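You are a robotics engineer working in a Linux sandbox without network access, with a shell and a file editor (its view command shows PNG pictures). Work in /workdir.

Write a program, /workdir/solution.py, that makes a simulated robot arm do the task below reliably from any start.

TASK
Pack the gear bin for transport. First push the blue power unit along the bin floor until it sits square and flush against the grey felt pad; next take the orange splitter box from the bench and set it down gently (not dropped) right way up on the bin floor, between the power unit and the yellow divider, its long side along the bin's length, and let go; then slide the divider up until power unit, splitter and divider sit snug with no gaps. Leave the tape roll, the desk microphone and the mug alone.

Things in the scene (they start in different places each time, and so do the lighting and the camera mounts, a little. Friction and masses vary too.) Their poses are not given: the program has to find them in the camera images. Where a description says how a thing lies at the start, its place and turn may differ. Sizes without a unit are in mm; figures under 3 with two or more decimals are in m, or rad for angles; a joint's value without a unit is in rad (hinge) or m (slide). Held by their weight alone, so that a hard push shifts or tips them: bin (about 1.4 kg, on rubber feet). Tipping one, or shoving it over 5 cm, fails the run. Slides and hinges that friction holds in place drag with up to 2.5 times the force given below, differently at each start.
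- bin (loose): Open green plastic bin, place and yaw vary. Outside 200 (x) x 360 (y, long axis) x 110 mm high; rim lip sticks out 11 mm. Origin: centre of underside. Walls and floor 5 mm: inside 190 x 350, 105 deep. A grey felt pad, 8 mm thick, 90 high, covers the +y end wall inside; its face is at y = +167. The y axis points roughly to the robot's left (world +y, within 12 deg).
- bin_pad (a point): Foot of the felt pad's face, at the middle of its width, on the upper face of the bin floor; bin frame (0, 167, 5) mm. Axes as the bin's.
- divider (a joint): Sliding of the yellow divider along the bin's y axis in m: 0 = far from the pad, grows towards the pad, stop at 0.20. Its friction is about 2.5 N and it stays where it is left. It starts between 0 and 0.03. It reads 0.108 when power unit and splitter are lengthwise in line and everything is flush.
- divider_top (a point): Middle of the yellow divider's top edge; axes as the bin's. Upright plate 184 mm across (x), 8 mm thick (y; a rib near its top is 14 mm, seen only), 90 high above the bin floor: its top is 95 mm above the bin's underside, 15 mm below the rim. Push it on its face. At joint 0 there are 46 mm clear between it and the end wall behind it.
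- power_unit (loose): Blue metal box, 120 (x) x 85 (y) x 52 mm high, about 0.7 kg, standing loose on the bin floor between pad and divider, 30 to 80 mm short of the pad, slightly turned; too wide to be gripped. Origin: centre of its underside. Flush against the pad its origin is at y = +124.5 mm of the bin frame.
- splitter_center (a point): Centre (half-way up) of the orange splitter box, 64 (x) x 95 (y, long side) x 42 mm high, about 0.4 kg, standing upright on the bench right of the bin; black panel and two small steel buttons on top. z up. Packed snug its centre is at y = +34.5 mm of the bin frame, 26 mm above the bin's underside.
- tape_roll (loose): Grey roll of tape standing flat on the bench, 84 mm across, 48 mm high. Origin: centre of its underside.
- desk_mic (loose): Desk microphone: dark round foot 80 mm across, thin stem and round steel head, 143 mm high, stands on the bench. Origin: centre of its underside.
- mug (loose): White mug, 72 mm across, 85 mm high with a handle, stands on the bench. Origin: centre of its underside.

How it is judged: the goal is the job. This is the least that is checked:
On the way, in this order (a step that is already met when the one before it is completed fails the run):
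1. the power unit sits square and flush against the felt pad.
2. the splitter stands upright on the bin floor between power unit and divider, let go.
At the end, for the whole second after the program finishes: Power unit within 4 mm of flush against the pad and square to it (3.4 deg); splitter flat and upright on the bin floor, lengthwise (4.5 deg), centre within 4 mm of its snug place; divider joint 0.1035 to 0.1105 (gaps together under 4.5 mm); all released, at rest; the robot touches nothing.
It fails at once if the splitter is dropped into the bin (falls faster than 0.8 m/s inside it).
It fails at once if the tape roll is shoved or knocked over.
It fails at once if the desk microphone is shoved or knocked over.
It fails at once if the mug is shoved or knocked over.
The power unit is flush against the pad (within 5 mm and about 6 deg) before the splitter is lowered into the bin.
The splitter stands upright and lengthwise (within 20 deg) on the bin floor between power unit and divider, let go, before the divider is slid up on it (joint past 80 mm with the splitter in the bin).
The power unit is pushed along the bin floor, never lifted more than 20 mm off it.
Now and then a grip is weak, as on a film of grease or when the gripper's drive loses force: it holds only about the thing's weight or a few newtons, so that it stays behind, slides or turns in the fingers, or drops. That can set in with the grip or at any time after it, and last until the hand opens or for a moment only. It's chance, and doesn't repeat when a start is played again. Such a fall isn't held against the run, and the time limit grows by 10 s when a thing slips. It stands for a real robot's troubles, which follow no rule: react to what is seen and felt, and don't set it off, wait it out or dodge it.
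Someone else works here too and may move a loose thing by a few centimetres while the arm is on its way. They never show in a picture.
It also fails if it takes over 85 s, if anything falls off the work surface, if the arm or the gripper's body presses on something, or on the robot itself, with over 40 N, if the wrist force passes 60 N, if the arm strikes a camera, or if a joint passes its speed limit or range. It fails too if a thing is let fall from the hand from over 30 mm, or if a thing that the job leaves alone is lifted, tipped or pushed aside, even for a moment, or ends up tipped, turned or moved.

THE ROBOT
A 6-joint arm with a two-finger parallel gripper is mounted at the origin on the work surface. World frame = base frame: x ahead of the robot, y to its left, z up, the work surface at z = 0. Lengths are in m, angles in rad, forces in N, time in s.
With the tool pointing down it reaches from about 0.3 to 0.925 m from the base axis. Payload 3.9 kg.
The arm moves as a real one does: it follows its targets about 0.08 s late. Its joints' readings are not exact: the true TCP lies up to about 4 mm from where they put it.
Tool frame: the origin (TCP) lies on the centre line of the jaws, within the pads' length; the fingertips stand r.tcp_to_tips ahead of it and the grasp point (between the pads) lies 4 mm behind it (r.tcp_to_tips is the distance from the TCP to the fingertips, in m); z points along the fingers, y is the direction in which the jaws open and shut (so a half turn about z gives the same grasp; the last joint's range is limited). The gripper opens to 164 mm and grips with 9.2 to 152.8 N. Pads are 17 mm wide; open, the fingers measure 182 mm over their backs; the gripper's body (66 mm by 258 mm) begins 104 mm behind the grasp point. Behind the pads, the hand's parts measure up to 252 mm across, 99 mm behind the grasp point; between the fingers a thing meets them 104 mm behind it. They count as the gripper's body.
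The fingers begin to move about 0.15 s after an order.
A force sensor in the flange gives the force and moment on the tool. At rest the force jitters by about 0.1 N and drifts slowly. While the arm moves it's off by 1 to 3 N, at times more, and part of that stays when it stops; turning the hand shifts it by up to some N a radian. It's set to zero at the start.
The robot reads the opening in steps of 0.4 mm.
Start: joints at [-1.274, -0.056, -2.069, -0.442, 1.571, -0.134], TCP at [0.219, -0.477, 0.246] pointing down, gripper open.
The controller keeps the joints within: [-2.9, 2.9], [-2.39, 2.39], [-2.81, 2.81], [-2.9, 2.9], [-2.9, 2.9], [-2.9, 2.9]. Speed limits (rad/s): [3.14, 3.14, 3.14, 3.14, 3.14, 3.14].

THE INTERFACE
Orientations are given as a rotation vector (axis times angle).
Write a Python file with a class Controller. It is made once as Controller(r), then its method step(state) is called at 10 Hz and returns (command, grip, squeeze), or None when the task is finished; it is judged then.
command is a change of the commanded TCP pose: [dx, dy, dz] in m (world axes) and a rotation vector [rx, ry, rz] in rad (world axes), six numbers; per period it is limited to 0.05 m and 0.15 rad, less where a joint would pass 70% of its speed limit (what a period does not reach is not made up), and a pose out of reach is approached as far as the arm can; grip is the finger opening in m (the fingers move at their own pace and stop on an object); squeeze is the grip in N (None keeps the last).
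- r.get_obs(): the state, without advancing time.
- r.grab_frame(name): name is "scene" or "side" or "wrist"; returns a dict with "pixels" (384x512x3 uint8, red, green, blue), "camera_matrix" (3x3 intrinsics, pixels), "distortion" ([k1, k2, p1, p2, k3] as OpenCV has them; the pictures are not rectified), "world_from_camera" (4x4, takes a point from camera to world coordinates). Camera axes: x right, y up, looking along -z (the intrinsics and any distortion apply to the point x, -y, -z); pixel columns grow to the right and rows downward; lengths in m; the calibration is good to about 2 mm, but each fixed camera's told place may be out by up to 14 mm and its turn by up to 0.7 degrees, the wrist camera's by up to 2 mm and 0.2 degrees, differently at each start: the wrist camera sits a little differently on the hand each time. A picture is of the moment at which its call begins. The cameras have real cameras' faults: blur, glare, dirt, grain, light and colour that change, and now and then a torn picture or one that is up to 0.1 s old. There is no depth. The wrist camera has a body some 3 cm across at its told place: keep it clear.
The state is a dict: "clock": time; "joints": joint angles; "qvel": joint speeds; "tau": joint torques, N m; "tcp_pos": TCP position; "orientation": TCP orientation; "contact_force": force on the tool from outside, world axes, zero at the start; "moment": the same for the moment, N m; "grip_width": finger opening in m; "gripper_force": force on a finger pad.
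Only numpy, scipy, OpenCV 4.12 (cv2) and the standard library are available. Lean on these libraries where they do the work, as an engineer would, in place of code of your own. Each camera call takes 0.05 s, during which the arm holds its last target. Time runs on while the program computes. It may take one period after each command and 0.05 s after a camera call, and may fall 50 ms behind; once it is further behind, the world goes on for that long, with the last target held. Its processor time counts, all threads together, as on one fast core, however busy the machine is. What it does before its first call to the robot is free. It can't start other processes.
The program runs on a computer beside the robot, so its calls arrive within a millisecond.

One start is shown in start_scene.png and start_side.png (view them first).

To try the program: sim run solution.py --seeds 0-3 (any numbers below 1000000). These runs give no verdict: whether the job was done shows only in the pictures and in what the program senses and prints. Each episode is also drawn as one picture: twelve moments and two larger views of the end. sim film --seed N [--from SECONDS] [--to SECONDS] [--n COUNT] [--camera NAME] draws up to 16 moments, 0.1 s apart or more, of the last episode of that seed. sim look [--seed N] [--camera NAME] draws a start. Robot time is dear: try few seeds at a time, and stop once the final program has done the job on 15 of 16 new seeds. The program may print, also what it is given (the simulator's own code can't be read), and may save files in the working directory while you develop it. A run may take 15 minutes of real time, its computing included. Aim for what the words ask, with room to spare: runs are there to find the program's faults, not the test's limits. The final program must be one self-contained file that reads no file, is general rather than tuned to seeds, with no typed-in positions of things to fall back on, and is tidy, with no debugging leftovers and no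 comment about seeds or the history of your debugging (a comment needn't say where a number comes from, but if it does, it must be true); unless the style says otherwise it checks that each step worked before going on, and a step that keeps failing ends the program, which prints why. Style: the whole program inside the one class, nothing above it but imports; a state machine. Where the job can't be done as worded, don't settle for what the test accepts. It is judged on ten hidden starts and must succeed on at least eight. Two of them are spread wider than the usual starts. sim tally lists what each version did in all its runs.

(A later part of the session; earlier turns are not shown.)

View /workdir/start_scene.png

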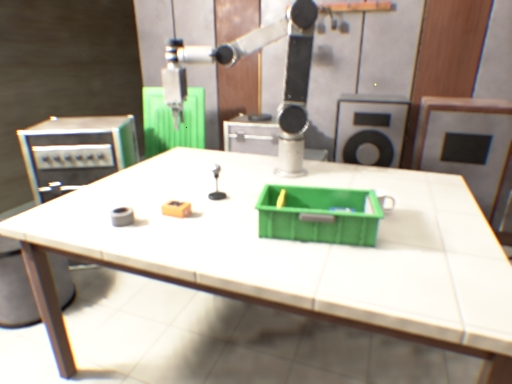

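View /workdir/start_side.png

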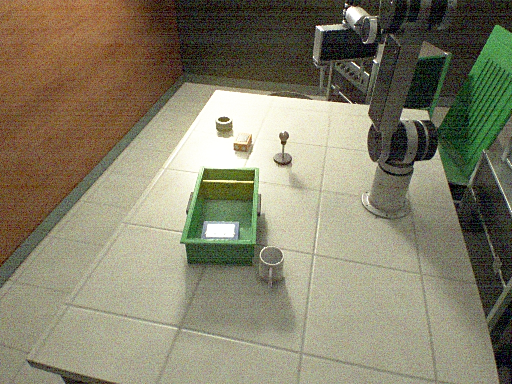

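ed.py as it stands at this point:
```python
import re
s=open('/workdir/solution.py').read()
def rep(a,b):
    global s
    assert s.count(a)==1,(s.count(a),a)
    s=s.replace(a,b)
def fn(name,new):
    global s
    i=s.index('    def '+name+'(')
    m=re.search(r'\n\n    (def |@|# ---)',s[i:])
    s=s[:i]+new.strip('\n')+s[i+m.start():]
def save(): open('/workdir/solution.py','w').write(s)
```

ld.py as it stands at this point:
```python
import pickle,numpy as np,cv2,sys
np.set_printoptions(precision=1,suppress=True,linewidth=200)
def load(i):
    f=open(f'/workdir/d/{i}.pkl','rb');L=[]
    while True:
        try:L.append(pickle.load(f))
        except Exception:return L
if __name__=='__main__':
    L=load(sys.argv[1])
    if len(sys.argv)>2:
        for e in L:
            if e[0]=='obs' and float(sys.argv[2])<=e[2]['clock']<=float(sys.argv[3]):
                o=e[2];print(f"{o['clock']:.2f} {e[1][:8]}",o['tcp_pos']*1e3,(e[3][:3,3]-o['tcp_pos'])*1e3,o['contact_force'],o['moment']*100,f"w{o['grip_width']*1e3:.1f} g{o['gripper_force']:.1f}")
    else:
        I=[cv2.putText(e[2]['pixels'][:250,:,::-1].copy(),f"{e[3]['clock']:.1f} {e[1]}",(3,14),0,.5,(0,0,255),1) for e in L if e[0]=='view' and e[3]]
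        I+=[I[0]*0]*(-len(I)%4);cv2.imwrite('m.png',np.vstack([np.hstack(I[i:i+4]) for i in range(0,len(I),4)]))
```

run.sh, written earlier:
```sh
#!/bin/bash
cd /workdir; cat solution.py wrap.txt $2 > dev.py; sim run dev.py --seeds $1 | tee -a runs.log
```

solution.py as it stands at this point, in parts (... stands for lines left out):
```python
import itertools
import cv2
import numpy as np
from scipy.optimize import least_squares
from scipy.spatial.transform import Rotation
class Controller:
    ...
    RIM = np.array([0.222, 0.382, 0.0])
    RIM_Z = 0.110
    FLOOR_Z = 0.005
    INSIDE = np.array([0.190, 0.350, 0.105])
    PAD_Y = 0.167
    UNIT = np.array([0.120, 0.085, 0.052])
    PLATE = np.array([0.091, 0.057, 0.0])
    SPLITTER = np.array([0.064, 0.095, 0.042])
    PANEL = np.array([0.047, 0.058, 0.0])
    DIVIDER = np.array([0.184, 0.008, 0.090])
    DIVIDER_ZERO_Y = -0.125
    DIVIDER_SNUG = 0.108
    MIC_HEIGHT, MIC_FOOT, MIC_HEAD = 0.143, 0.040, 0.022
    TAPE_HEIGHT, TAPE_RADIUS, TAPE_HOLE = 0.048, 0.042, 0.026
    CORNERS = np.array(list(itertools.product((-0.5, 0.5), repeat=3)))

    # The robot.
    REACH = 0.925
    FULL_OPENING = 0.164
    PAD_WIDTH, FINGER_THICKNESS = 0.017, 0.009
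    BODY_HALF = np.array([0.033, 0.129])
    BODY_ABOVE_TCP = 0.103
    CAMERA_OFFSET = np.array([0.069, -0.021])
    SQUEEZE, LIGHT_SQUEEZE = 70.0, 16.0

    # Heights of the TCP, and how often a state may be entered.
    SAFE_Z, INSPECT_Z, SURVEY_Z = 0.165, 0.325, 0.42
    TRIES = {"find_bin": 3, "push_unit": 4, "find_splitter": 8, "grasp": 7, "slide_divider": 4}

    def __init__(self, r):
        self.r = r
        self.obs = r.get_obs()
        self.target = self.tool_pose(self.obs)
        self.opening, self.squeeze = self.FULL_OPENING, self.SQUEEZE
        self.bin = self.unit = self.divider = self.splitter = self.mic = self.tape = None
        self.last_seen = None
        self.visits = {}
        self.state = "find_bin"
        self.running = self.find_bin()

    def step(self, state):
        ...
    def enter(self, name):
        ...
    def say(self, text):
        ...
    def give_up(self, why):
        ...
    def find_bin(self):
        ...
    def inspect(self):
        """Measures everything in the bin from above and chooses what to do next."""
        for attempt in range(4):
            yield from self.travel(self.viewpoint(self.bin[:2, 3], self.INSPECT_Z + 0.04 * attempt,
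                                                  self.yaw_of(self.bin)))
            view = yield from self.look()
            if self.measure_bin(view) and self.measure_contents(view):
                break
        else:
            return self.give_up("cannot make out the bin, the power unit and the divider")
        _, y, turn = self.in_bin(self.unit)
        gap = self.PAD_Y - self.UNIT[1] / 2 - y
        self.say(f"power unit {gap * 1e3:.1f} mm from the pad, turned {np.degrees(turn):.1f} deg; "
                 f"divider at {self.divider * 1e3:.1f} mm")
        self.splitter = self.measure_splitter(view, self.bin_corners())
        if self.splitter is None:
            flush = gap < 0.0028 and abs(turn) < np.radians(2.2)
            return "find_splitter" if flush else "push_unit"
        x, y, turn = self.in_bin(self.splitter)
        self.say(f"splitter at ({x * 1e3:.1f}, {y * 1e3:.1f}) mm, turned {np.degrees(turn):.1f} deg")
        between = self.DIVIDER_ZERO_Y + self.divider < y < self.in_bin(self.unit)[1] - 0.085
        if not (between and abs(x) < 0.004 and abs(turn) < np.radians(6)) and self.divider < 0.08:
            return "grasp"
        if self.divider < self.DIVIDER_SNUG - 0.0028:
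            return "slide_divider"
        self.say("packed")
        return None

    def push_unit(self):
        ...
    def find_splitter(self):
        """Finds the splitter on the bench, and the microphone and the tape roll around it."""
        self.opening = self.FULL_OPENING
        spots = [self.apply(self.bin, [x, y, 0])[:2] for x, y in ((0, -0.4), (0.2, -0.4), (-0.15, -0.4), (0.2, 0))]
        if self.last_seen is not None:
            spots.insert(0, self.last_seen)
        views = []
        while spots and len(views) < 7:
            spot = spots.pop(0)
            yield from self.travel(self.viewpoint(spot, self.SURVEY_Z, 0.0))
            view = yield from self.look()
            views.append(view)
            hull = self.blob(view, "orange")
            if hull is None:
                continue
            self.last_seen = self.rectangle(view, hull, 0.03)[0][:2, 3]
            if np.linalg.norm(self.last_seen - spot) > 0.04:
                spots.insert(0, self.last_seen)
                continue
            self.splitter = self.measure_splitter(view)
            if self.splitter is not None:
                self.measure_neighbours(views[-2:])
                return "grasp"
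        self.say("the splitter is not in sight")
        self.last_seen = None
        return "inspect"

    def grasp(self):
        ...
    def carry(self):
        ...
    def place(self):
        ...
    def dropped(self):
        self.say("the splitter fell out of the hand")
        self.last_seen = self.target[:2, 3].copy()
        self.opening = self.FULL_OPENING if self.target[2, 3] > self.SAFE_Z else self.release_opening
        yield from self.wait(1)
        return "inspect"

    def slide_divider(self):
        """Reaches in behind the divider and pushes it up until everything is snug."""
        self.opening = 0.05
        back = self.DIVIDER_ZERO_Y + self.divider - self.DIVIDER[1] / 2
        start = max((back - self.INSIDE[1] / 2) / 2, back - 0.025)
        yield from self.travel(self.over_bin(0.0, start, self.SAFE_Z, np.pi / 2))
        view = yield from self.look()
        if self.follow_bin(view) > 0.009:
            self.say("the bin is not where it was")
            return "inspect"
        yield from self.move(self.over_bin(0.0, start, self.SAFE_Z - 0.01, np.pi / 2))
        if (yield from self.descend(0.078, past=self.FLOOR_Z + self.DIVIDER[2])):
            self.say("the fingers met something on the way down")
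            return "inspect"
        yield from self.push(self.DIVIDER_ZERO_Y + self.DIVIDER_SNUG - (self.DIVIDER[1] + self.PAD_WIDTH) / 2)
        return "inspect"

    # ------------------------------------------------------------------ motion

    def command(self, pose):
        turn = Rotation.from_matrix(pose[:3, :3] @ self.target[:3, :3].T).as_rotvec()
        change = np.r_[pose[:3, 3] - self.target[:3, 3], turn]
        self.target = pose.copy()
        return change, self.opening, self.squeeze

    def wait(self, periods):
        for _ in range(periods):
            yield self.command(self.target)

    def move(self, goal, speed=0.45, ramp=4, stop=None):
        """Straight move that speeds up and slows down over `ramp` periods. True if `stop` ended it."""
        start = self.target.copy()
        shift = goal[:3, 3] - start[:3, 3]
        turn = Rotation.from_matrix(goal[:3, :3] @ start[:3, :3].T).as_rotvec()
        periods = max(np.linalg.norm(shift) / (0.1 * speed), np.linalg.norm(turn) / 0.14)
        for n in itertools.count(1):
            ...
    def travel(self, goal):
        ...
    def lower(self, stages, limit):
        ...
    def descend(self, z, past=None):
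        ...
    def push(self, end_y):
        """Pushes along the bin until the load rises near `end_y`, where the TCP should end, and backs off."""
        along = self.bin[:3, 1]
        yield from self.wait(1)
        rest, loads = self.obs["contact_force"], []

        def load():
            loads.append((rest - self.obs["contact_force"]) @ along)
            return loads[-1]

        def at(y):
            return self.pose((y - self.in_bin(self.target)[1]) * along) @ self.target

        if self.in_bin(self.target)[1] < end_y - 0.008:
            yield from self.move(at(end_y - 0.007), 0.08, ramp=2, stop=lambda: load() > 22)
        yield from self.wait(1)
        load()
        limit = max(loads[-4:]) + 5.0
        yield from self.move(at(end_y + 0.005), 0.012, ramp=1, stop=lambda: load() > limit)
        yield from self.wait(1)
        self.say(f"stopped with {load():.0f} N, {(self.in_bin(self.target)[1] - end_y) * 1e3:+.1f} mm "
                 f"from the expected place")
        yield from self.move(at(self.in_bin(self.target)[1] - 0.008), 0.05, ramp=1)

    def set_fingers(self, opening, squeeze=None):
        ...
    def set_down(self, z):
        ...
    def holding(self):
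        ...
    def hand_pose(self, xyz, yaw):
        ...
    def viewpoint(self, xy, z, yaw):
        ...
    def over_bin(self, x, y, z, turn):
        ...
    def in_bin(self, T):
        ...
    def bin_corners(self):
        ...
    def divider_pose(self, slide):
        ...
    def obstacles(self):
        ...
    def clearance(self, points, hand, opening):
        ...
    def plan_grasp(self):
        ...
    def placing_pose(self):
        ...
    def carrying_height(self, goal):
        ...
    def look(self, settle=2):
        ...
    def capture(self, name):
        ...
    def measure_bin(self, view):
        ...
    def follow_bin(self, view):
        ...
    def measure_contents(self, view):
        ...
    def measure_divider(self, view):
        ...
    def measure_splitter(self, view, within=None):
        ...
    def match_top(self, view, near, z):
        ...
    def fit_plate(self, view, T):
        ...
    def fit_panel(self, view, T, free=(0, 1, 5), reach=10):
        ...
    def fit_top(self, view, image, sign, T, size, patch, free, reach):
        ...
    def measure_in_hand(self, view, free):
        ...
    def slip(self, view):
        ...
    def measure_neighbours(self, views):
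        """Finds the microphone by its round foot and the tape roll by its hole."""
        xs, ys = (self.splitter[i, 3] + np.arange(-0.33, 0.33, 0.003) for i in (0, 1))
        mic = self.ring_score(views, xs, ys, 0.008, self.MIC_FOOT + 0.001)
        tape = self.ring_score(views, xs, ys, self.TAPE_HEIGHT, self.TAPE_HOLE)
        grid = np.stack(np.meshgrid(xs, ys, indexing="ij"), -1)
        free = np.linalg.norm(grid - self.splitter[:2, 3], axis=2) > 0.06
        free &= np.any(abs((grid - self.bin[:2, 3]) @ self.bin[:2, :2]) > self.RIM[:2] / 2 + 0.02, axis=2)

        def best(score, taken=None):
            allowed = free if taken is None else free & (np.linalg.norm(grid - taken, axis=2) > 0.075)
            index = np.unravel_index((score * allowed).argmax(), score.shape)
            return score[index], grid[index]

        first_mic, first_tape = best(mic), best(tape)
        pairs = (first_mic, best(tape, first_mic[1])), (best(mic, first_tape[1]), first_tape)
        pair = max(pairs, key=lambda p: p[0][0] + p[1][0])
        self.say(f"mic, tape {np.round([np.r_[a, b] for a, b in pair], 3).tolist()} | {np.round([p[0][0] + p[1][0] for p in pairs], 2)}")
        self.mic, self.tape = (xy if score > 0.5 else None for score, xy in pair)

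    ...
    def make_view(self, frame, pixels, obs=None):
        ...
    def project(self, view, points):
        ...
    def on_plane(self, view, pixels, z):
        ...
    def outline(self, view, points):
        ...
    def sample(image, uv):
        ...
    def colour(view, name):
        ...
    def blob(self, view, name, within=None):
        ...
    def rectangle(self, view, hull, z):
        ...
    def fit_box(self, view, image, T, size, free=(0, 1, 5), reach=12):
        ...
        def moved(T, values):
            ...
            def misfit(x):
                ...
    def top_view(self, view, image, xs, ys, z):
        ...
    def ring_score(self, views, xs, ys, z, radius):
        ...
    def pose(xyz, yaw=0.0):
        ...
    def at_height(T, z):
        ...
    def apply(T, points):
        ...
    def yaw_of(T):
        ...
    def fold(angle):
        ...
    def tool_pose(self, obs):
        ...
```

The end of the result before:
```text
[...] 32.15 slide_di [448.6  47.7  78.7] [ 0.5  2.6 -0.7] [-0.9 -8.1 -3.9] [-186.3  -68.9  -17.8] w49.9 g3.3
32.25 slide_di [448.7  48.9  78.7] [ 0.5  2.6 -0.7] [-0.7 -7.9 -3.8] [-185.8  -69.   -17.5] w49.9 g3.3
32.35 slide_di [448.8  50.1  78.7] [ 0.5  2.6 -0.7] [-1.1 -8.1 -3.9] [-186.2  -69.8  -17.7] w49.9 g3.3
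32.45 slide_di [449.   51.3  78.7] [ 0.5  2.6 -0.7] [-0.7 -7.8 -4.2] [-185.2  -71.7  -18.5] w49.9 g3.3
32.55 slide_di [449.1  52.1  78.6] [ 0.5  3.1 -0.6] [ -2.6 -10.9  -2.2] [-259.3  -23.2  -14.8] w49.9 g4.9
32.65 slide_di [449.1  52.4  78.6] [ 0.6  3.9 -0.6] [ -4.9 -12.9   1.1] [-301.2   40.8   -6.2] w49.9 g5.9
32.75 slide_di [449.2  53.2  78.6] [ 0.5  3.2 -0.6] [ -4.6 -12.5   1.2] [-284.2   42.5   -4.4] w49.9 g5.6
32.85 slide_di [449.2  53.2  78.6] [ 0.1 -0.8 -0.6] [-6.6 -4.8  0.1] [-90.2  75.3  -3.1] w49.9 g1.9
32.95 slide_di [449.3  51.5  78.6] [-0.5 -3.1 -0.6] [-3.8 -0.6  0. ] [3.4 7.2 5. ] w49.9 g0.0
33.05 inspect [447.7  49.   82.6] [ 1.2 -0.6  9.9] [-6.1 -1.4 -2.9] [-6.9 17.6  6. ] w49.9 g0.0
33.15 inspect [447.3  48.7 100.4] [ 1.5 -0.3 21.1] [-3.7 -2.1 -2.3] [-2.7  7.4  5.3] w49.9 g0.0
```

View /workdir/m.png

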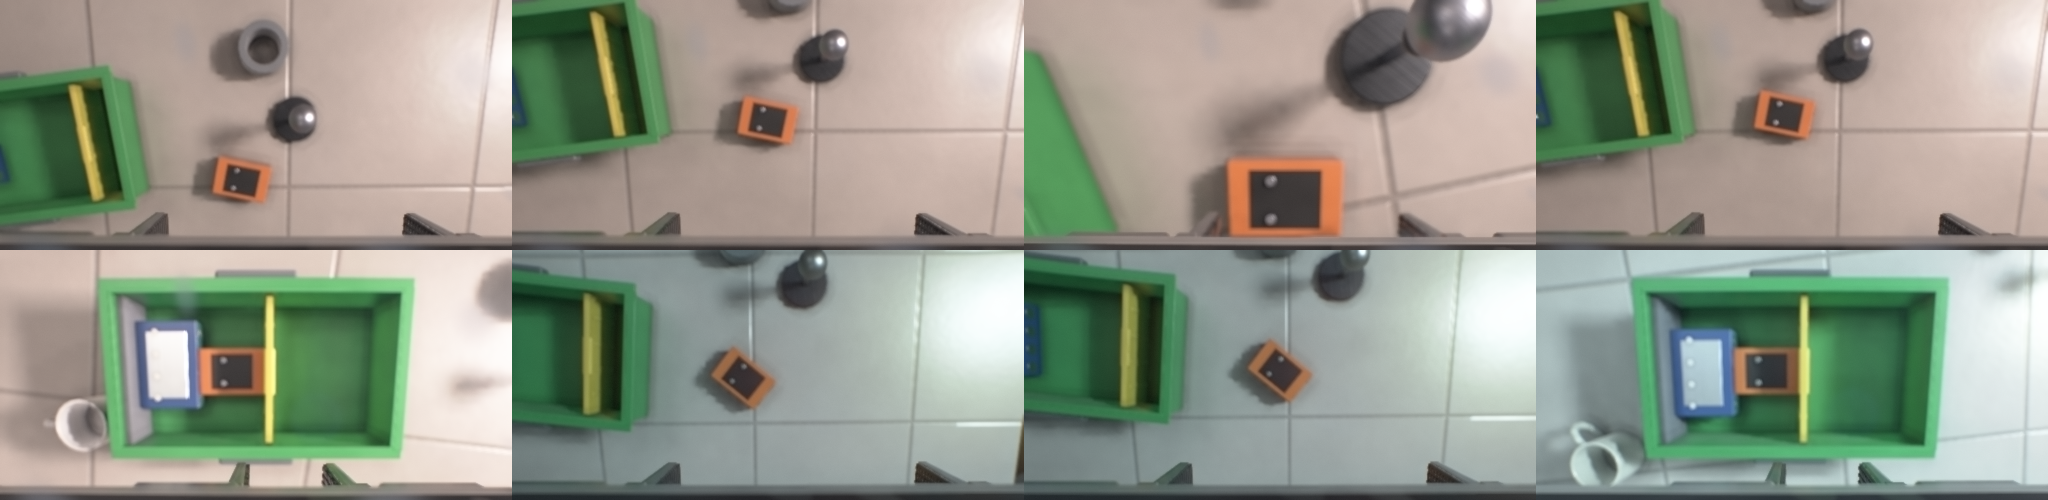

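```bash
cd /workdir; python3 - <<'E'
from ed import *
import ed
fn('slide_divider','''
    def slide_divider(self):
        """Spreads the fingers behind the divider: one pushes it up, the other keeps the bin from coming along."""
        self.opening, self.squeeze = 0.0, self.SPREAD_FORCE
        wall, backs = -self.INSIDE[1] / 2, 2 * self.FINGER_THICKNESS
        face, snug = (self.DIVIDER_ZERO_Y + slide - self.DIVIDER[1] / 2 for slide in (self.divider, self.DIVIDER_SNUG))

        def between(rear, front, z=0.08):
            self.opening = max(front - rear - backs, 0.0)
            return self.over_bin(0.0, (rear + front) / 2, z, 0.0)

        yield from self.travel(between(wall + 0.016, face - 0.016, self.SAFE_Z))
        view = yield from self.look()
        if self.follow_bin(view) > 0.009:
            self.say("the bin is not where it was")
            return "inspect"
        yield from self.move(between(wall + 0.016, face - 0.016, self.SAFE_Z - 0.01))
        if (yield from self.descend(0.08, past=self.FLOOR_Z + self.DIVIDER[2])):
            self.say("the fingers met something on the way down")
            return "inspect"
        yield from self.move(between(wall + 0.007, face - 0.005), 0.05, ramp=1)
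        rest = self.obs["contact_force"]
        for front in np.r_[face:snug - 0.008:0.006, snug - 0.008:snug + 0.0021:0.002]:
            yield self.command(between(wall + np.clip(snug - front, -0.001, 0.006), front))
            if np.linalg.norm(self.obs["contact_force"] - rest) > 35:
                break
        yield from self.set_fingers(self.opening)
        self.say(f"fingers spread to {(self.obs['grip_width'] + backs) * 1e3:.1f} mm of {(snug - wall) * 1e3:.0f} mm")
        yield from self.set_fingers(max(self.obs["grip_width"] - 0.024, 0.0))
        return "inspect"
''')
rep("SQUEEZE, LIGHT_SQUEEZE = 70.0, 16.0","SQUEEZE, LIGHT_SQUEEZE, SPREAD_FORCE = 70.0, 16.0, 25.0")
rep("limit = max(loads[-4:]) + 5.0","limit = max(loads[-4:]) + 4.0")
rep("        self.last_seen = None\n        self.visits","        self.last_seen, self.bench_views = None, []\n        self.visits")
rep('''        views = []
        while spots and len(views) < 7:
''','''        for _ in range(7):
            if not spots:
                break
''')
rep("views.append(view)","self.bench_views.append(view)")
rep("views[-2:]","self.bench_views[-4:]")
rep("score > 0.5 else","score > 0.45 else");rep("axis=2) > 0.06\n","axis=2) > 0.07\n")
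save()
E
./run.sh 5-6 | grep -v -e ' q ' -e 'in hand'
```

```text
seed 5: ran (35.63 s, 0.23 s of it while the program computed)
  peaks (forces smoothed over 0.04 s; joint_speed as a share of its limit): {'wrist_N': 20.77, 'joint_speed': 0.44}
  printed:
    ID r8772275647
      2.4 s inspect: power unit 62.2 mm from the pad, turned -6.6 deg; divider at 24.0 mm
      8.0 s push_unit: stopped with 11 N, +2.6 mm from the expected place
     10.5 s inspect: power unit 0.7 mm from the pad, turned 0.4 deg; divider at 24.0 mm
     13.3 s find_splitter: mic, tape [[0.606, 0.648, -0.226], [0.714, 0.462, -0.217]] | [1.32 1.32]
     13.3 s grasp: gripping across 64 mm with 160 mm of room
     15.9 s grasp: close look 2.1 1.00
     22.1 s place: slip 1.7
     22.1 s place: rim [-2.3 -0.1] 0.90 0.023896675874652912
     24.4 s place: set down +0.3 mm from the expected height
     27.2 s inspect: power unit 0.8 mm from the pad, turned 0.3 deg; divider at 23.9 mm
     27.2 s inspect: splitter at (0.0, 19.5) mm, turned 0.0 deg
     28.5 s slide_divider: rim [-1.6 -2.7] 0.92 0.021208374660947757
     32.1 s slide_divider: fingers spread to 151.3 mm of 154 mm
     34.1 s inspect: power unit 0.8 mm from the pad, turned 0.3 deg; divider at 106.2 mm
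     34.1 s inspect: splitter at (-0.0, 33.7) mm, turned 0.2 deg
     34.1 s inspect: packed
seed 6: ran (33.62 s, 0.22 s of it while the program computed)
  peaks (forces smoothed over 0.04 s; joint_speed as a share of its limit): {'wrist_N': 12.29, 'joint_speed': 0.45}
  printed:
    ID r8772275646
      2.3 s inspect: power unit 48.4 mm from the pad, turned -2.6 deg; divider at 13.6 mm
      7.7 s push_unit: stopped with 9 N, +2.6 mm from the expected place
     10.2 s inspect: power unit -0.5 mm from the pad, turned -0.0 deg; divider at 13.9 mm
     12.6 s find_splitter: mic, tape [[0.696, 0.599, -0.264], [0.758, 0.524, -0.369]] | [1.45 1.45]
     12.6 s grasp: gripping across 64 mm with 47 mm of room
     14.5 s grasp: close look 2.0 0.94
     19.9 s place: slip 2.3
     19.9 s place: rim [0.3 1.6] 0.88 0.015486379094360403
     22.2 s place: set down +0.5 mm from the expected height
     25.0 s inspect: power unit -0.5 mm from the pad, turned 0.1 deg; divider at 14.0 mm
     25.0 s inspect: splitter at (1.4, 19.0) mm, turned -0.3 deg
     26.2 s slide_divider: rim [-0.  -0.4] 0.94 0.013587937554670124
     30.1 s slide_divider: fingers spread to 151.3 mm of 154 mm
     32.1 s inspect: power unit -0.5 mm from the pad, turned -0.0 deg; divider at 106.6 mm
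     32.1 s inspect: splitter at (1.2, 34.5) mm, turned 0.2 deg
     32.1 s inspect: packed
seed 5 drawn, picture: /workdir/pics/film_21_5.png
seed 6 drawn, picture: /workdir/pics/film_21_6.png
2 run
```

```bash
cd /workdir; python3 ld.py r8772275647 29.3 32.6 | cut -c1-130; python3 ld.py r8772275646 27.3 30.6| cut -c1-130
```

View /workdir/pics/film_21_5.png

```text
29.31 slide_di [448.4   8.1 105.9] [-0.2  0.2 -2.3] [-1.4 -1.9  0.6] [-8.   7.1  8.6] w19.9 g0.0
29.41 slide_di [448.5   8.1 103.9] [-0.4  0.3 -2.5] [-1.6 -2.5  0.1] [-12.6   8.8  11.1] w19.9 g0.0
29.51 slide_di [448.4   8.  101.6] [-0.3  0.4 -2.4] [-1.3 -1.9  0.2] [-12.6   8.4  10.4] w19.9 g0.0
29.61 slide_di [448.4   8.   99.3] [-0.2  0.4 -2.3] [-1.8 -2.3  0.2] [-11.1   8.3   9.5] w19.9 g0.0
29.71 slide_di [448.7   7.9  95. ] [-0.6  0.4 -6.5] [-1.8 -2.3  1.4] [-11.    7.5   9.9] w19.9 g0.0
29.81 slide_di [448.5   8.   86.7] [-0.4  0.4 -6.7] [-2.1 -2.  -0.1] [-10.9   8.2   9.2] w19.9 g0.0
29.91 slide_di [447.9   8.1  80.7] [ 0.3  1.3 -0.7] [-1.9 -2.9 -0.8] [-15.7  10.9   9.5] w19.9 g0.0
30.01 slide_di [448.2   9.1  80.4] [ 0.2  2.2 -0.4] [-0.8 -2.8  0.6] [-14.5   4.1   8.5] w23.1 g0.0
30.11 slide_di [448.1  11.6  80.4] [ 0.5  2.8 -0.4] [-1.6 -1.8  0.3] [-12.6   7.5   9.5] w35.9 g0.0
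30.21 slide_di [448.1  14.4  80.3] [ 0.8  2.9 -0.3] [-2.4 -8.5  0.3] [-155.5   36.4   11.4] w47.5 g3.0
30.31 slide_di [448.4  16.5  80.3] [ 0.8  3.8 -0.3] [-4.9 -7.8  1.8] [-153.6  100.3   21.2] w54.3 g3.2
30.41 slide_di [448.6  19.5  80.3] [ 0.8  3.8 -0.3] [-5.5 -8.2  1.9] [-153.8  110.6   24.2] w60.2 g3.2
30.51 slide_di [448.9  22.5  80.3] [ 0.8  3.8 -0.3] [-5.8 -7.9  2.1] [-151.5  117.8   26.7] w66.2 g3.2
30.61 slide_di [449.1  25.5  80.3] [ 0.8  3.8 -0.3] [-5.7 -8.2  2.9] [-149.7  123.7   29.3] w72.2 g3.2
30.71 slide_di [449.4  28.5  80.3] [ 0.8  3.8 -0.3] [-6.2 -7.9  2.6] [-145.9  131.1   32.9] w78.6 g3.2
30.81 slide_di [449.6  31.5  80.3] [ 0.8  3.8 -0.3] [-6.2 -8.1  3.4] [-145.2  134.7   35.3] w84.6 g3.2
30.91 slide_di [449.9  34.5  80.3] [ 0.8  3.8 -0.3] [-6.2 -8.4  2.8] [-145.   135.    36.3] w90.6 g3.3
31.01 slide_di [450.1  37.5  80.3] [ 0.8  3.8 -0.3] [-6.5 -8.4  3.5] [-139.7  140.5   37.8] w96.6 g3.3
31.11 slide_di [450.4  40.5  80.3] [ 0.8  3.8 -0.3] [-7.2 -8.4  3.9] [-137.3  148.9   42.8] w102.5 g3.3
31.21 slide_di [450.6  43.5  80.3] [ 0.8  3.7 -0.3] [-7.5 -8.2  3.9] [-131.8  153.    44.6] w108.5 g3.3
31.31 slide_di [450.9  46.1  80.3] [ 0.7  3.1 -0.3] [-7.  -8.2  4.3] [-128.3  154.7   47.8] w114.5 g3.3
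31.41 slide_di [451.   47.7  80.3] [ 0.6  2.6 -0.3] [-7.9 -8.9  4.5] [-152.2  172.4   52.6] w119.7 g3.9
31.51 slide_di [451.1  48.4  80.3] [ 0.6  1.9 -0.3] [-8.3 -9.9  4.9] [-163.5  177.3   55.4] w122.9 g4.1
31.61 slide_di [451.2  49.6  80.4] [ 0.5  0.6 -0.4] [-5.2  2.9  4.3] [-22.5 114.5  23.9] w126.1 g9.6
31.71 slide_di [451.5  51.4  80.6] [ 0.2 -1.2 -0.6] [-8.1 12.3 12.3] [129.5 192.7 -23.1] w129.7 g14.7
31.81 slide_di [451.8  52.4  80.8] [-0.1 -1.6 -0.8] [-3.8  7.8  6.4] [57.5 79.3 -5.1] w133.3 g25.2
31.91 slide_di [451.8  52.4  80.8] [-0.1 -1.6 -0.8] [-2.7  7.3  5.8] [ 81.9  51.8 -11.5] w133.3 g25.1
32.01 slide_di [451.8  52.4  80.8] [-0.1 -1.6 -0.8] [-2.8  7.2  5.8] [ 82.5  52.9 -10.7] w133.3 g25.1
32.11 slide_di [451.8  52.4  80.8] [-0.1 -1.6 -0.8] [-3.   7.2  5.5] [81.4 52.3 -9.4] w133.3 g25.1
32.21 slide_di [451.8  52.4  80.8] [-0.1 -1.6 -0.8] [-3.   7.3  5.5] [82.6 52.2 -9.7] w133.3 g25.1
32.31 slide_di [451.8  52.3  80.8] [-0.1 -1.6 -0.8] [-3.1  4.4  5.5] [69.7 54.3 -5.3] w132.9 g6.6
32.41 slide_di [451.6  51.3  80.7] [ 0.  -0.5 -0.7] [-1.3 -2.7  0.2] [-16.7   5.7  10.5] w122.5 g0.0
32.51 slide_di [451.7  51.1  80.6] [ 0.  -0.3 -0.6] [-1.6 -2.8  0.2] [-13.6   8.7  10.3] w111.3 g0.0
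27.39 slide_di [515.  -43.4  99.3] [-0.2  0.4 -2.3] [-4.2 -0.6  0.3] [-2.2 12.7 -9.6] w10.0 g0.0
27.49 slide_di [515.3 -43.5  95.1] [-0.6  0.5 -6.6] [-3.6 -0.7  0.9] [-0.8  6.3 -8.8] w10.0 g0.0
27.59 slide_di [515.  -43.4  86.6] [-0.3  0.4 -6.6] [-4.  -0.5 -0. ] [-1.1 11.7 -9.5] w10.0 g0.0
27.69 slide_di [514.3 -43.2  80.5] [ 0.5  1.2 -0.5] [-4.8 -1.  -1.9] [ -4.6  15.8 -10.9] w10.0 g0.0
27.79 slide_di [514.7 -42.3  80.3] [ 0.2  2.3 -0.3] [-4.7 -1.   0.1] [ -3.5  11.5 -11.4] w13.2 g0.0
27.89 slide_di [514.9 -39.9  80.3] [ 0.1  2.9 -0.3] [-4.6 -1.3  0.2] [ -3.6  12.9 -10.1] w25.9 g0.0
27.99 slide_di [515.1 -37.3  80.4] [ 0.1  3.3 -0.4] [-4.7 -5.5  0.2] [-106.6   23.9   -7.4] w37.5 g2.0
28.09 slide_di [515.3 -34.4  80.4] [ 0.1  3.4 -0.4] [-5.4 -4.5  1.6] [-96.7  36.7  -5.1] w44.3 g2.0
28.19 slide_di [515.4 -31.3  80.4] [ 0.1  3.3 -0.4] [-4.4 -4.8  0.5] [-99.4  23.   -6.3] w50.3 g2.0
28.29 slide_di [515.5 -28.1  80.4] [ 0.1  3.1 -0.4] [-3.9 -4.5 -0.9] [-105.1   13.9   -8.6] w56.7 g2.0
28.39 slide_di [515.7 -24.9  80.4] [ 0.1  2.8 -0.4] [-3.8 -5.1 -2.4] [-109.2    8.3   -7.9] w62.6 g1.9
28.49 slide_di [515.8 -21.7  80.4] [ 0.1  2.7 -0.4] [-3.6 -4.5 -3. ] [-111.9    8.    -8.3] w68.6 g1.9
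28.59 slide_di [515.9 -18.6  80.4] [ 0.2  2.6 -0.4] [-3.8 -5.3 -3. ] [-118.5    6.8   -8.7] w74.6 g1.9
28.69 slide_di [516.  -15.5  80.4] [ 0.2  2.5 -0.4] [-3.9 -4.9 -3.9] [-116.8   -2.2  -11. ] w80.6 g1.9
28.79 slide_di [516.1 -12.5  80.4] [ 0.3  2.5 -0.4] [-2.8 -4.7 -3.2] [-121.   -16.4  -13.8] w86.6 g1.9
28.89 slide_di [516.2  -9.5  80.4] [ 0.3  2.4 -0.4] [-2.7 -5.1 -2.9] [-121.3  -32.4  -18.6] w92.6 g1.9
28.99 slide_di [516.3  -6.4  80.5] [ 0.4  2.4 -0.5] [-2.9 -5.  -3. ] [-121.4  -32.7  -18.8] w98.6 g1.9
29.09 slide_di [516.5  -3.4  80.5] [ 0.4  2.4 -0.5] [-4.  -4.6 -3.8] [-120.7    1.7  -11.3] w104.5 g1.9
29.19 slide_di [516.6  -0.4  80.6] [ 0.4  2.4 -0.6] [-4.6 -4.9 -3.5] [-120.7   28.7   -4.5] w110.5 g1.9
29.29 slide_di [516.7   1.7  80.7] [ 0.3  1.2 -0.7] [-5.7 -5.2 -3.2] [-131.3   46.1   -1.5] w116.5 g2.1
29.39 slide_di [516.8   2.9  80.7] [ 0.3  1.1 -0.7] [-6.  -5.6 -3.2] [-152.2   56.3    1. ] w120.9 g2.5
29.49 slide_di [516.8   3.5  80.7] [ 0.3  0.5 -0.7] [-6.1 -5.9 -3.2] [-150.8   55.8    2.5] w122.9 g2.4
29.59 slide_di [516.8   3.6  80.7] [ 0.3  0.4 -0.7] [-5.8 -5.4 -3.1] [-142.5   56.     3.9] w126.1 g2.4
29.69 slide_di [516.8   3.6  80.7] [ 0.3  0.4 -0.7] [-6.1 -5.7 -3. ] [-143.4   60.8    5.5] w130.1 g2.4
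29.79 slide_di [517.    4.9  80.7] [ 0.1 -0.4 -0.7] [-9.4  0.8  3. ] [-110.4  148.9  -13.2] w133.3 g25.1
29.89 slide_di [517.    4.9  80.7] [ 0.1 -0.4 -0.7] [-10.6  -0.8   3.5] [-78.6 171.2 -16.6] w133.3 g25.0
29.99 slide_di [517.    4.9  80.7] [ 0.1 -0.4 -0.7] [-10.7  -0.8   3.6] [-78.1 173.7 -15.2] w133.3 g25.0
30.09 slide_di [517.    4.9  80.7] [ 0.1 -0.4 -0.7] [-10.6  -0.9   3.6] [-78.7 174.  -16. ] w133.3 g25.0
30.19 slide_di [517.    4.9  80.7] [ 0.1 -0.4 -0.7] [-10.7  -0.6   3.5] [-78.2 173.6 -15.3] w133.3 g25.0
30.29 slide_di [517.    4.8  80.7] [ 0.1 -0.4 -0.7] [-10.1  -2.4   2.8] [-78.6 150.9 -15.4] w132.9 g5.7
30.39 slide_di [517.5   5.   81. ] [-0.4 -0.6 -1. ] [-4.4 -1.1  0.5] [ -3.1  11.4 -10.1] w122.5 g0.0
30.49 slide_di [517.6   5.   80.9] [-0.4 -0.6 -0.9] [-4.4 -0.8  0.5] [-2.6 13.3 -9.9] w111.3 g0.0
30.59 slide_di [517.5   4.9  80.8] [-0.4 -0.4 -0.8] [-4.4 -0.7  0.3] [ -2.7  12.8 -10.4] w109.7 g0.0
```

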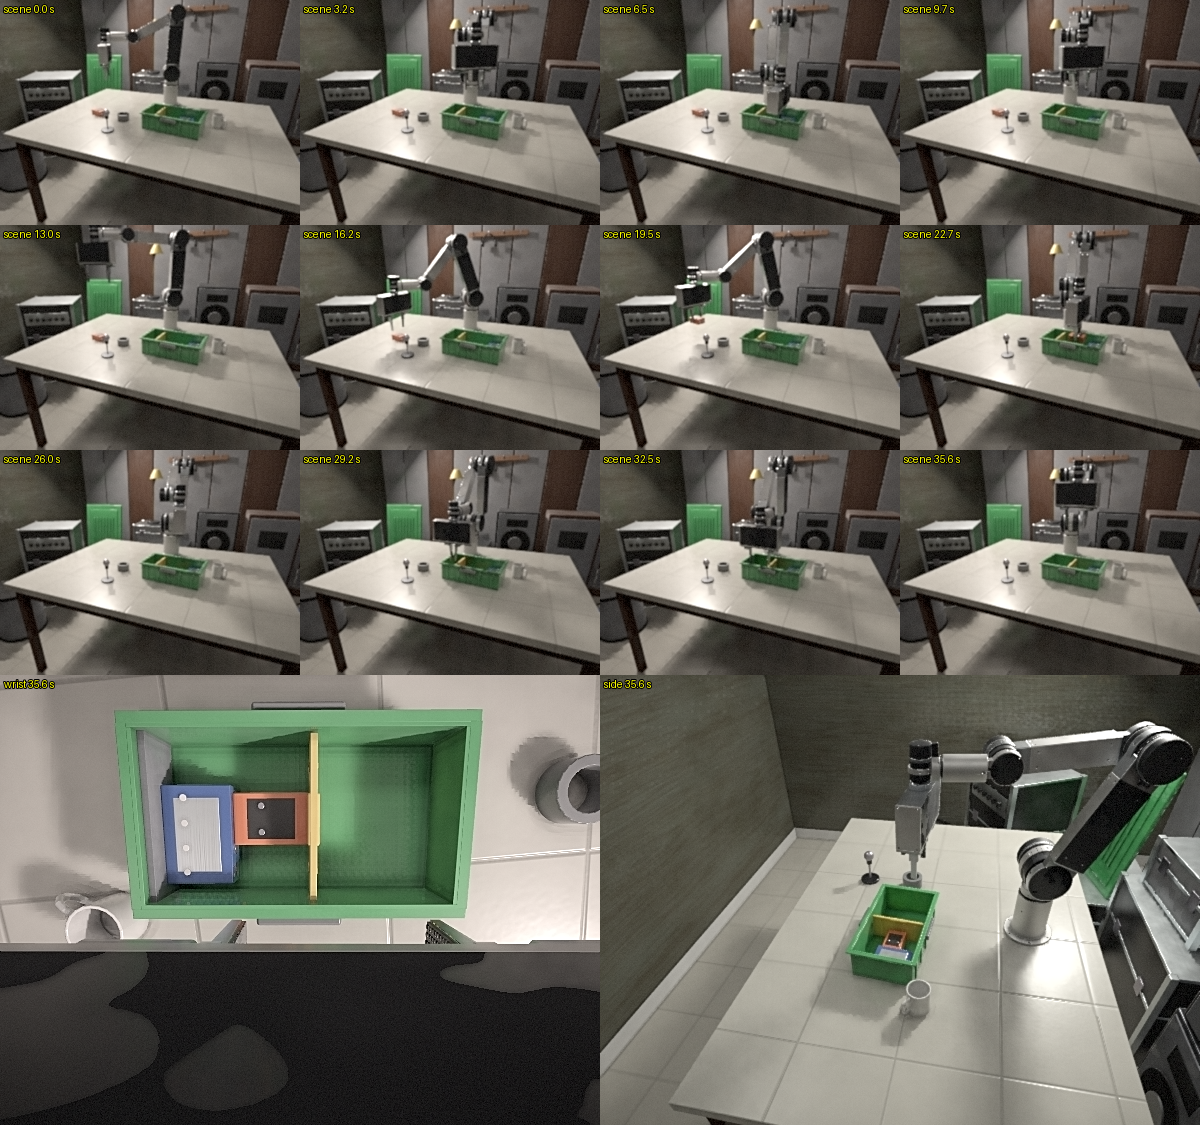

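```bash
cd /workdir; python3 - <<'E'
from ed import *
rep("0.017, 0.009\n","0.017, 0.0103  # the thickness a little above the tips\n")
rep('''        self.say(f"fingers spread to {(self.obs['grip_width'] + backs) * 1e3:.1f} mm of {(snug - wall) * 1e3:.0f} mm")
''','''        self.slack = snug - wall - backs - self.obs["grip_width"]
        self.say(f"the fingers stopped {self.slack * 1e3:.1f} mm short of snug")
''')
rep("if self.divider < self.DIVIDER_SNUG - 0.0028:","if self.slack > 0.0015 or self.divider < self.DIVIDER_SNUG - 0.005:")
rep("        self.visits = {}","        self.slack = np.inf\n        self.visits = {}")
save()
E
./run.sh 9-16 | grep -v -e 'inspect: q ' -e 'in hand' -e drawn
```

```text
seed 9: ran (40.33 s, 0.43 s of it while the program computed)
  peaks (forces smoothed over 0.04 s; joint_speed as a share of its limit): {'wrist_N': 15.3, 'joint_speed': 0.45}; upsets: ['splitter was moved 22 mm at 14.9 s']
  printed:
    ID r8837654989
      2.5 s inspect: power unit 34.1 mm from the pad, turned 6.5 deg; divider at 25.7 mm
      8.1 s push_unit: stopped with 11 N, +3.8 mm from the expected place
     10.6 s inspect: power unit -0.2 mm from the pad, turned 0.4 deg; divider at 25.4 mm
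     13.2 s find_splitter: splitter q 0.84 1.00
     13.2 s find_splitter: mic, tape [[0.749, 0.454, -0.467], [0.672, 0.421, -0.242]] | [1.42 1.42]
     13.2 s grasp: gripping across 64 mm with 15 mm of room
     15.9 s grasp: close look 0.0 0.00
     15.9 s grasp: the splitter is not where it was
     18.5 s find_splitter: splitter q 0.85 1.00
     18.5 s find_splitter: mic, tape [[0.744, 0.453, -0.466], [0.67, 0.423, -0.244]] | [1.41 1.41]
     18.5 s grasp: gripping across 64 mm with 15 mm of room
     21.2 s grasp: close look 3.7 1.00
     27.2 s place: slip 3.1
     27.2 s place: rim [-1.7  1.6] 0.83 0.02701298920442491
     29.2 s place: set down +4.7 mm from the expected height
     31.9 s inspect: power unit -0.1 mm from the pad, turned 0.4 deg; divider at 25.5 mm
     31.9 s inspect: splitter q 0.87 1.00
     31.9 s inspect: splitter at (0.9, 18.7) mm, turned -0.5 deg
     33.1 s slide_divider: rim [-2.  -1.7] 1.00 0.02380657156051913
     36.8 s slide_divider: the fingers stopped 0.1 mm short of snug
     38.8 s inspect: power unit -0.2 mm from the pad, turned 0.4 deg; divider at 106.7 mm
     38.8 s inspect: splitter q 0.80 1.00
     38.8 s inspect: splitter at (0.7, 34.2) mm, turned 0.2 deg
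     38.8 s inspect: packed
seed 10: ran (35.65 s, 0.3 s of it while the program computed)
  peaks (forces smoothed over 0.04 s; joint_speed as a share of its limit): {'wrist_N': 11.73, 'joint_speed': 0.46}
  printed:
    ID r8837549329
      3.0 s inspect: power unit 74.3 mm from the pad, turned 5.0 deg; divider at 8.0 mm
      8.7 s push_unit: stopped with 10 N, +1.4 mm from the expected place
     11.2 s inspect: power unit 1.3 mm from the pad, turned -0.1 deg; divider at 7.5 mm
     13.6 s find_splitter: splitter q 0.89 1.00
     13.6 s find_splitter: mic, tape [[0.722, 0.62, -0.241], [0.684, 0.431, -0.235]] | [1.41 1.41]
     13.6 s grasp: gripping across 64 mm with 117 mm of room
     16.1 s grasp: close look 3.2 1.00
     21.8 s place: slip 0.6
     21.8 s place: rim [3.5 0.2] 0.93 0.0077067393938764495
     24.1 s place: set down +0.3 mm from the expected height
     26.9 s inspect: power unit 1.2 mm from the pad, turned -0.1 deg; divider at 7.7 mm
     26.9 s inspect: splitter q 0.87 1.00
     26.9 s inspect: splitter at (2.0, 20.2) mm, turned -0.2 deg
     28.2 s slide_divider: rim [-1.2 -0.7] 0.94 0.00704593267032895
     32.1 s slide_divider: the fingers stopped 0.1 mm short of snug
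     34.1 s inspect: power unit 1.0 mm from the pad, turned -0.5 deg; divider at 106.7 mm
     34.1 s inspect: splitter q 0.84 1.00
     34.1 s inspect: splitter at (1.8, 34.3) mm, turned -0.1 deg
     34.1 s inspect: packed
seed 11: ran (35.13 s, 0.23 s of it while the program computed)
  peaks (forces smoothed over 0.04 s; joint_speed as a share of its limit): {'wrist_N': 13.11, 'joint_speed': 0.46}
  printed:
    ID r8837495875
      2.5 s inspect: power unit 34.9 mm from the pad, turned -5.5 deg; divider at 4.6 mm
      7.9 s push_unit: stopped with 9 N, +3.9 mm from the expected place
     10.4 s inspect: power unit 1.4 mm from the pad, turned 0.2 deg; divider at 4.5 mm
     13.1 s find_splitter: splitter q 0.85 1.00
     13.1 s find_splitter: mic, tape [[0.687, 0.435, -0.284], [0.791, 0.555, -0.359]] | [1.48 1.48]
     13.1 s grasp: gripping across 64 mm with 31 mm of room
     15.6 s grasp: close look 5.6 1.00
     21.3 s place: slip 1.4
     21.3 s place: rim [1.  3.6] 1.00 0.008173421060936631
     23.6 s place: set down +0.3 mm from the expected height
     26.4 s inspect: power unit 1.5 mm from the pad, turned 0.1 deg; divider at 4.5 mm
     26.4 s inspect: splitter q 0.83 1.00
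     26.4 s inspect: splitter at (0.9, 19.7) mm, turned 0.0 deg
     27.6 s slide_divider: rim [-0.3  0.5] 1.00 0.004994174432008669
     31.6 s slide_divider: the fingers stopped 0.1 mm short of snug
     33.6 s inspect: power unit 1.4 mm from the pad, turned 0.0 deg; divider at 106.3 mm
     33.6 s inspect: splitter q 0.80 1.00
     33.6 s inspect: splitter at (0.8, 34.0) mm, turned 0.1 deg
     33.6 s inspect: packed
seed 12: ran (32.84 s, 0.24 s of it while the program computed)
  peaks (forces smoothed over 0.04 s; joint_speed as a share of its limit): {'wrist_N': 14.61, 'joint_speed': 0.47}
  printed:
    ID r8837414958
      2.1 s inspect: power unit 68.5 mm from the pad, turned -5.5 deg; divider at 17.4 mm
      7.8 s push_unit: stopped with 9 N, +2.6 mm from the expected place
     10.3 s inspect: power unit -0.6 mm from the pad, turned 0.2 deg; divider at 17.6 mm
     12.9 s find_splitter: splitter q 0.87 1.00
     12.9 s find_splitter: mic, tape [[0.722, 0.629, -0.24], [0.762, 0.512, -0.372]] | [1.48 1.48]
     12.9 s grasp: gripping across 95 mm with 14 mm of room
     14.7 s grasp: close look 0.7 1.00
     20.0 s place: slip 1.0
     20.0 s place: rim [-1.9 -1.2] 0.74 0.016389474029170376
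     22.3 s place: set down +0.4 mm from the expected height
     24.3 s inspect: power unit -0.5 mm from the pad, turned 0.1 deg; divider at 17.1 mm
     24.3 s inspect: splitter q 0.90 1.00
     24.3 s inspect: splitter at (-0.7, 8.6) mm, turned 0.1 deg
     25.6 s slide_divider: rim [-1.1 -0.9] 0.96 0.01614930670548552
     29.3 s slide_divider: the fingers stopped 0.1 mm short of snug
     31.3 s inspect: power unit -0.5 mm from the pad, turned 0.1 deg; divider at 106.7 mm
     31.3 s inspect: splitter q 0.84 1.00
     31.3 s inspect: splitter at (-0.4, 34.3) mm, turned 0.0 deg
     31.3 s inspect: packed
seed 13: ran (37.6 s, 0.4 s of it while the program computed)
  peaks (forces smoothed over 0.04 s; joint_speed as a share of its limit): {'wrist_N': 12.61, 'joint_speed': 0.41}; upsets: ['splitter was moved 32 mm at 14.1 s']
  printed:
    ID r8883115284
      2.6 s inspect: power unit 33.8 mm from the pad, turned -7.0 deg; divider at 27.3 mm
      8.0 s push_unit: stopped with 9 N, +2.8 mm from the expected place
     10.5 s inspect: power unit 0.3 mm from the pad, turned 0.5 deg; divider at 27.6 mm
     13.2 s find_splitter: splitter q 0.81 1.00
     13.2 s find_splitter: mic, tape [[0.673, 0.516, -0.427], [0.593, 0.462, -0.268]] | [1.27 1.27]
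     13.2 s grasp: gripping across 95 mm with 67 mm of room
     15.1 s grasp: close look 0.0 0.00
     15.1 s grasp: the splitter is not where it was
     16.8 s find_splitter: splitter q 0.80 0.93
     16.8 s find_splitter: mic, tape [[0.681, 0.517, -0.427], [0.581, 0.46, -0.271]] | [1.26 1.26]
     16.8 s grasp: gripping across 95 mm with 40 mm of room
     18.6 s grasp: close look 2.0 1.00
     24.8 s place: slip 0.7
     24.8 s place: rim [-1.5 -0.3] 0.78 0.027320157517832427
     27.2 s place: set down +0.5 mm from the expected height
     29.2 s inspect: power unit 0.3 mm from the pad, turned 0.5 deg; divider at 27.6 mm
     29.2 s inspect: splitter q 0.80 1.00
     29.2 s inspect: splitter at (1.0, 9.2) mm, turned -0.3 deg
     30.4 s slide_divider: rim [-1.4 -2.7] 0.92 0.024947290245145193
     34.0 s slide_divider: the fingers stopped 0.1 mm short of snug
     36.0 s inspect: power unit 0.3 mm from the pad, turned 0.6 deg; divider at 106.5 mm
     36.0 s inspect: splitter q 0.80 1.00
     36.0 s inspect: splitter at (0.6, 34.3) mm, turned 0.1 deg
     36.0 s inspect: packed
seed 14: ran (35.23 s, 0.23 s of it while the program computed)
  peaks (forces smoothed over 0.04 s; joint_speed as a share of its limit): {'wrist_N': 8.97, 'joint_speed': 0.44}
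  printed:
    ID r8884266276
      2.5 s inspect: power unit 53.5 mm from the pad, turned 3.5 deg; divider at -2.0 mm
      8.2 s push_unit: stopped with 8 N, +1.7 mm from the expected place
     10.7 s inspect: power unit 0.6 mm from the pad, turned 0.3 deg; divider at -2.1 mm
     13.1 s find_splitter: splitter q 0.86 1.00
     13.1 s find_splitter: mic, tape [[0.741, 0.533, -0.387], [0.62, 0.632, -0.255]] | [1.36 1.36]
     13.1 s grasp: gripping across 64 mm with 19 mm of room
     15.9 s grasp: close look 2.8 1.00
     21.3 s place: slip 0.5
     21.3 s place: rim [-0.   1.6] 0.85 -0.0004154644130922591
     23.6 s place: set down +0.3 mm from the expected height
     26.4 s inspect: power unit 0.6 mm from the pad, turned 0.3 deg; divider at -1.9 mm
     26.4 s inspect: splitter q 0.87 1.00
     26.4 s inspect: splitter at (0.6, 19.0) mm, turned -0.3 deg
     27.7 s slide_divider: rim [-2.1  0.7] 1.00 -0.001198147147751294
     31.7 s slide_divider: the fingers stopped 0.1 mm short of snug
     33.7 s inspect: power unit 0.6 mm from the pad, turned 0.4 deg; divider at 105.9 mm
     33.7 s inspect: splitter q 0.87 1.00
     33.7 s inspect: splitter at (0.3, 33.7) mm, turned 0.4 deg
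     33.7 s inspect: packed
seed 15: ran (35.21 s, 0.21 s of it while the program computed)
  peaks (forces smoothed over 0.04 s; joint_speed as a share of its limit): {'wrist_N': 12.66, 'joint_speed': 0.44}
  printed:
    ID r8885990379
      2.2 s inspect: power unit 72.7 mm from the pad, turned -2.3 deg; divider at 21.4 mm
      7.7 s push_unit: stopped with 9 N, +0.6 mm from the expected place
     10.2 s inspect: power unit -0.3 mm from the pad, turned 0.2 deg; divider at 21.2 mm
     13.0 s find_splitter: splitter q 0.92 1.00
     13.0 s find_splitter: mic, tape [[0.803, 0.648, -0.258], [0.482, 0.426, -0.261]] | [1.28 1.09]
     13.0 s grasp: gripping across 64 mm with 150 mm of room
     15.4 s grasp: close look 3.3 0.93
     21.6 s place: slip 0.3
     21.6 s place: rim [ 2.2 -1.5] 0.90 0.019739548760443842
     23.9 s place: set down +0.3 mm from the expected height
     26.7 s inspect: power unit -0.3 mm from the pad, turned 0.2 deg; divider at 21.2 mm
     26.7 s inspect: splitter q 0.84 1.00
     26.7 s inspect: splitter at (1.4, 19.8) mm, turned 0.0 deg
     27.9 s slide_divider: rim [-1.4 -1.6] 0.98 0.019621991978380326
     31.7 s slide_divider: the fingers stopped 0.1 mm short of snug
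     33.7 s inspect: power unit -0.3 mm from the pad, turned 0.2 deg; divider at 106.4 mm
     33.7 s inspect: splitter q 0.85 1.00
     33.7 s inspect: splitter at (1.1, 34.3) mm, turned 0.1 deg
     33.7 s inspect: packed
seed 16: ran (34.49 s, 0.19 s of it while the program computed)
  peaks (forces smoothed over 0.04 s; joint_speed as a share of its limit): {'wrist_N': 12.07, 'joint_speed': 0.43}; upsets: ['splitter was moved 20 mm at 5.0 s']
  printed:
    ID r8896724200
      2.5 s inspect: power unit 78.8 mm from the pad, turned 5.2 deg; divider at 9.7 mm
      8.4 s push_unit: stopped with 10 N, +2.8 mm from the expected place
     10.9 s inspect: power unit -0.4 mm from the pad, turned 0.1 deg; divider at 9.6 mm
     13.5 s find_splitter: splitter q 0.83 1.00
     13.5 s find_splitter: mic, tape [[0.724, 0.533, -0.383], [0.745, 0.638, -0.245]] | [1.47 1.47]
     13.5 s grasp: gripping across 64 mm with 15 mm of room
     15.5 s grasp: close look 3.4 1.00
     20.7 s place: slip 0.4
     20.7 s place: rim [0.9 2. ] 0.93 0.011606175762755105
     23.0 s place: set down +0.4 mm from the expected height
     25.8 s inspect: power unit 0.2 mm from the pad, turned 0.2 deg; divider at 8.8 mm
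     25.8 s inspect: splitter q 0.84 1.00
     25.8 s inspect: splitter at (0.6, 18.5) mm, turned 0.0 deg
     27.0 s slide_divider: rim [-1.4  0.4] 1.00 0.009152860338717525
     31.0 s slide_divider: the fingers stopped 0.1 mm short of snug
     33.0 s inspect: power unit -0.2 mm from the pad, turned 0.1 deg; divider at 106.5 mm
     33.0 s inspect: splitter q 0.84 1.00
     33.0 s inspect: splitter at (0.6, 34.4) mm, turned -0.0 deg
     33.0 s inspect: packed
8 run
```

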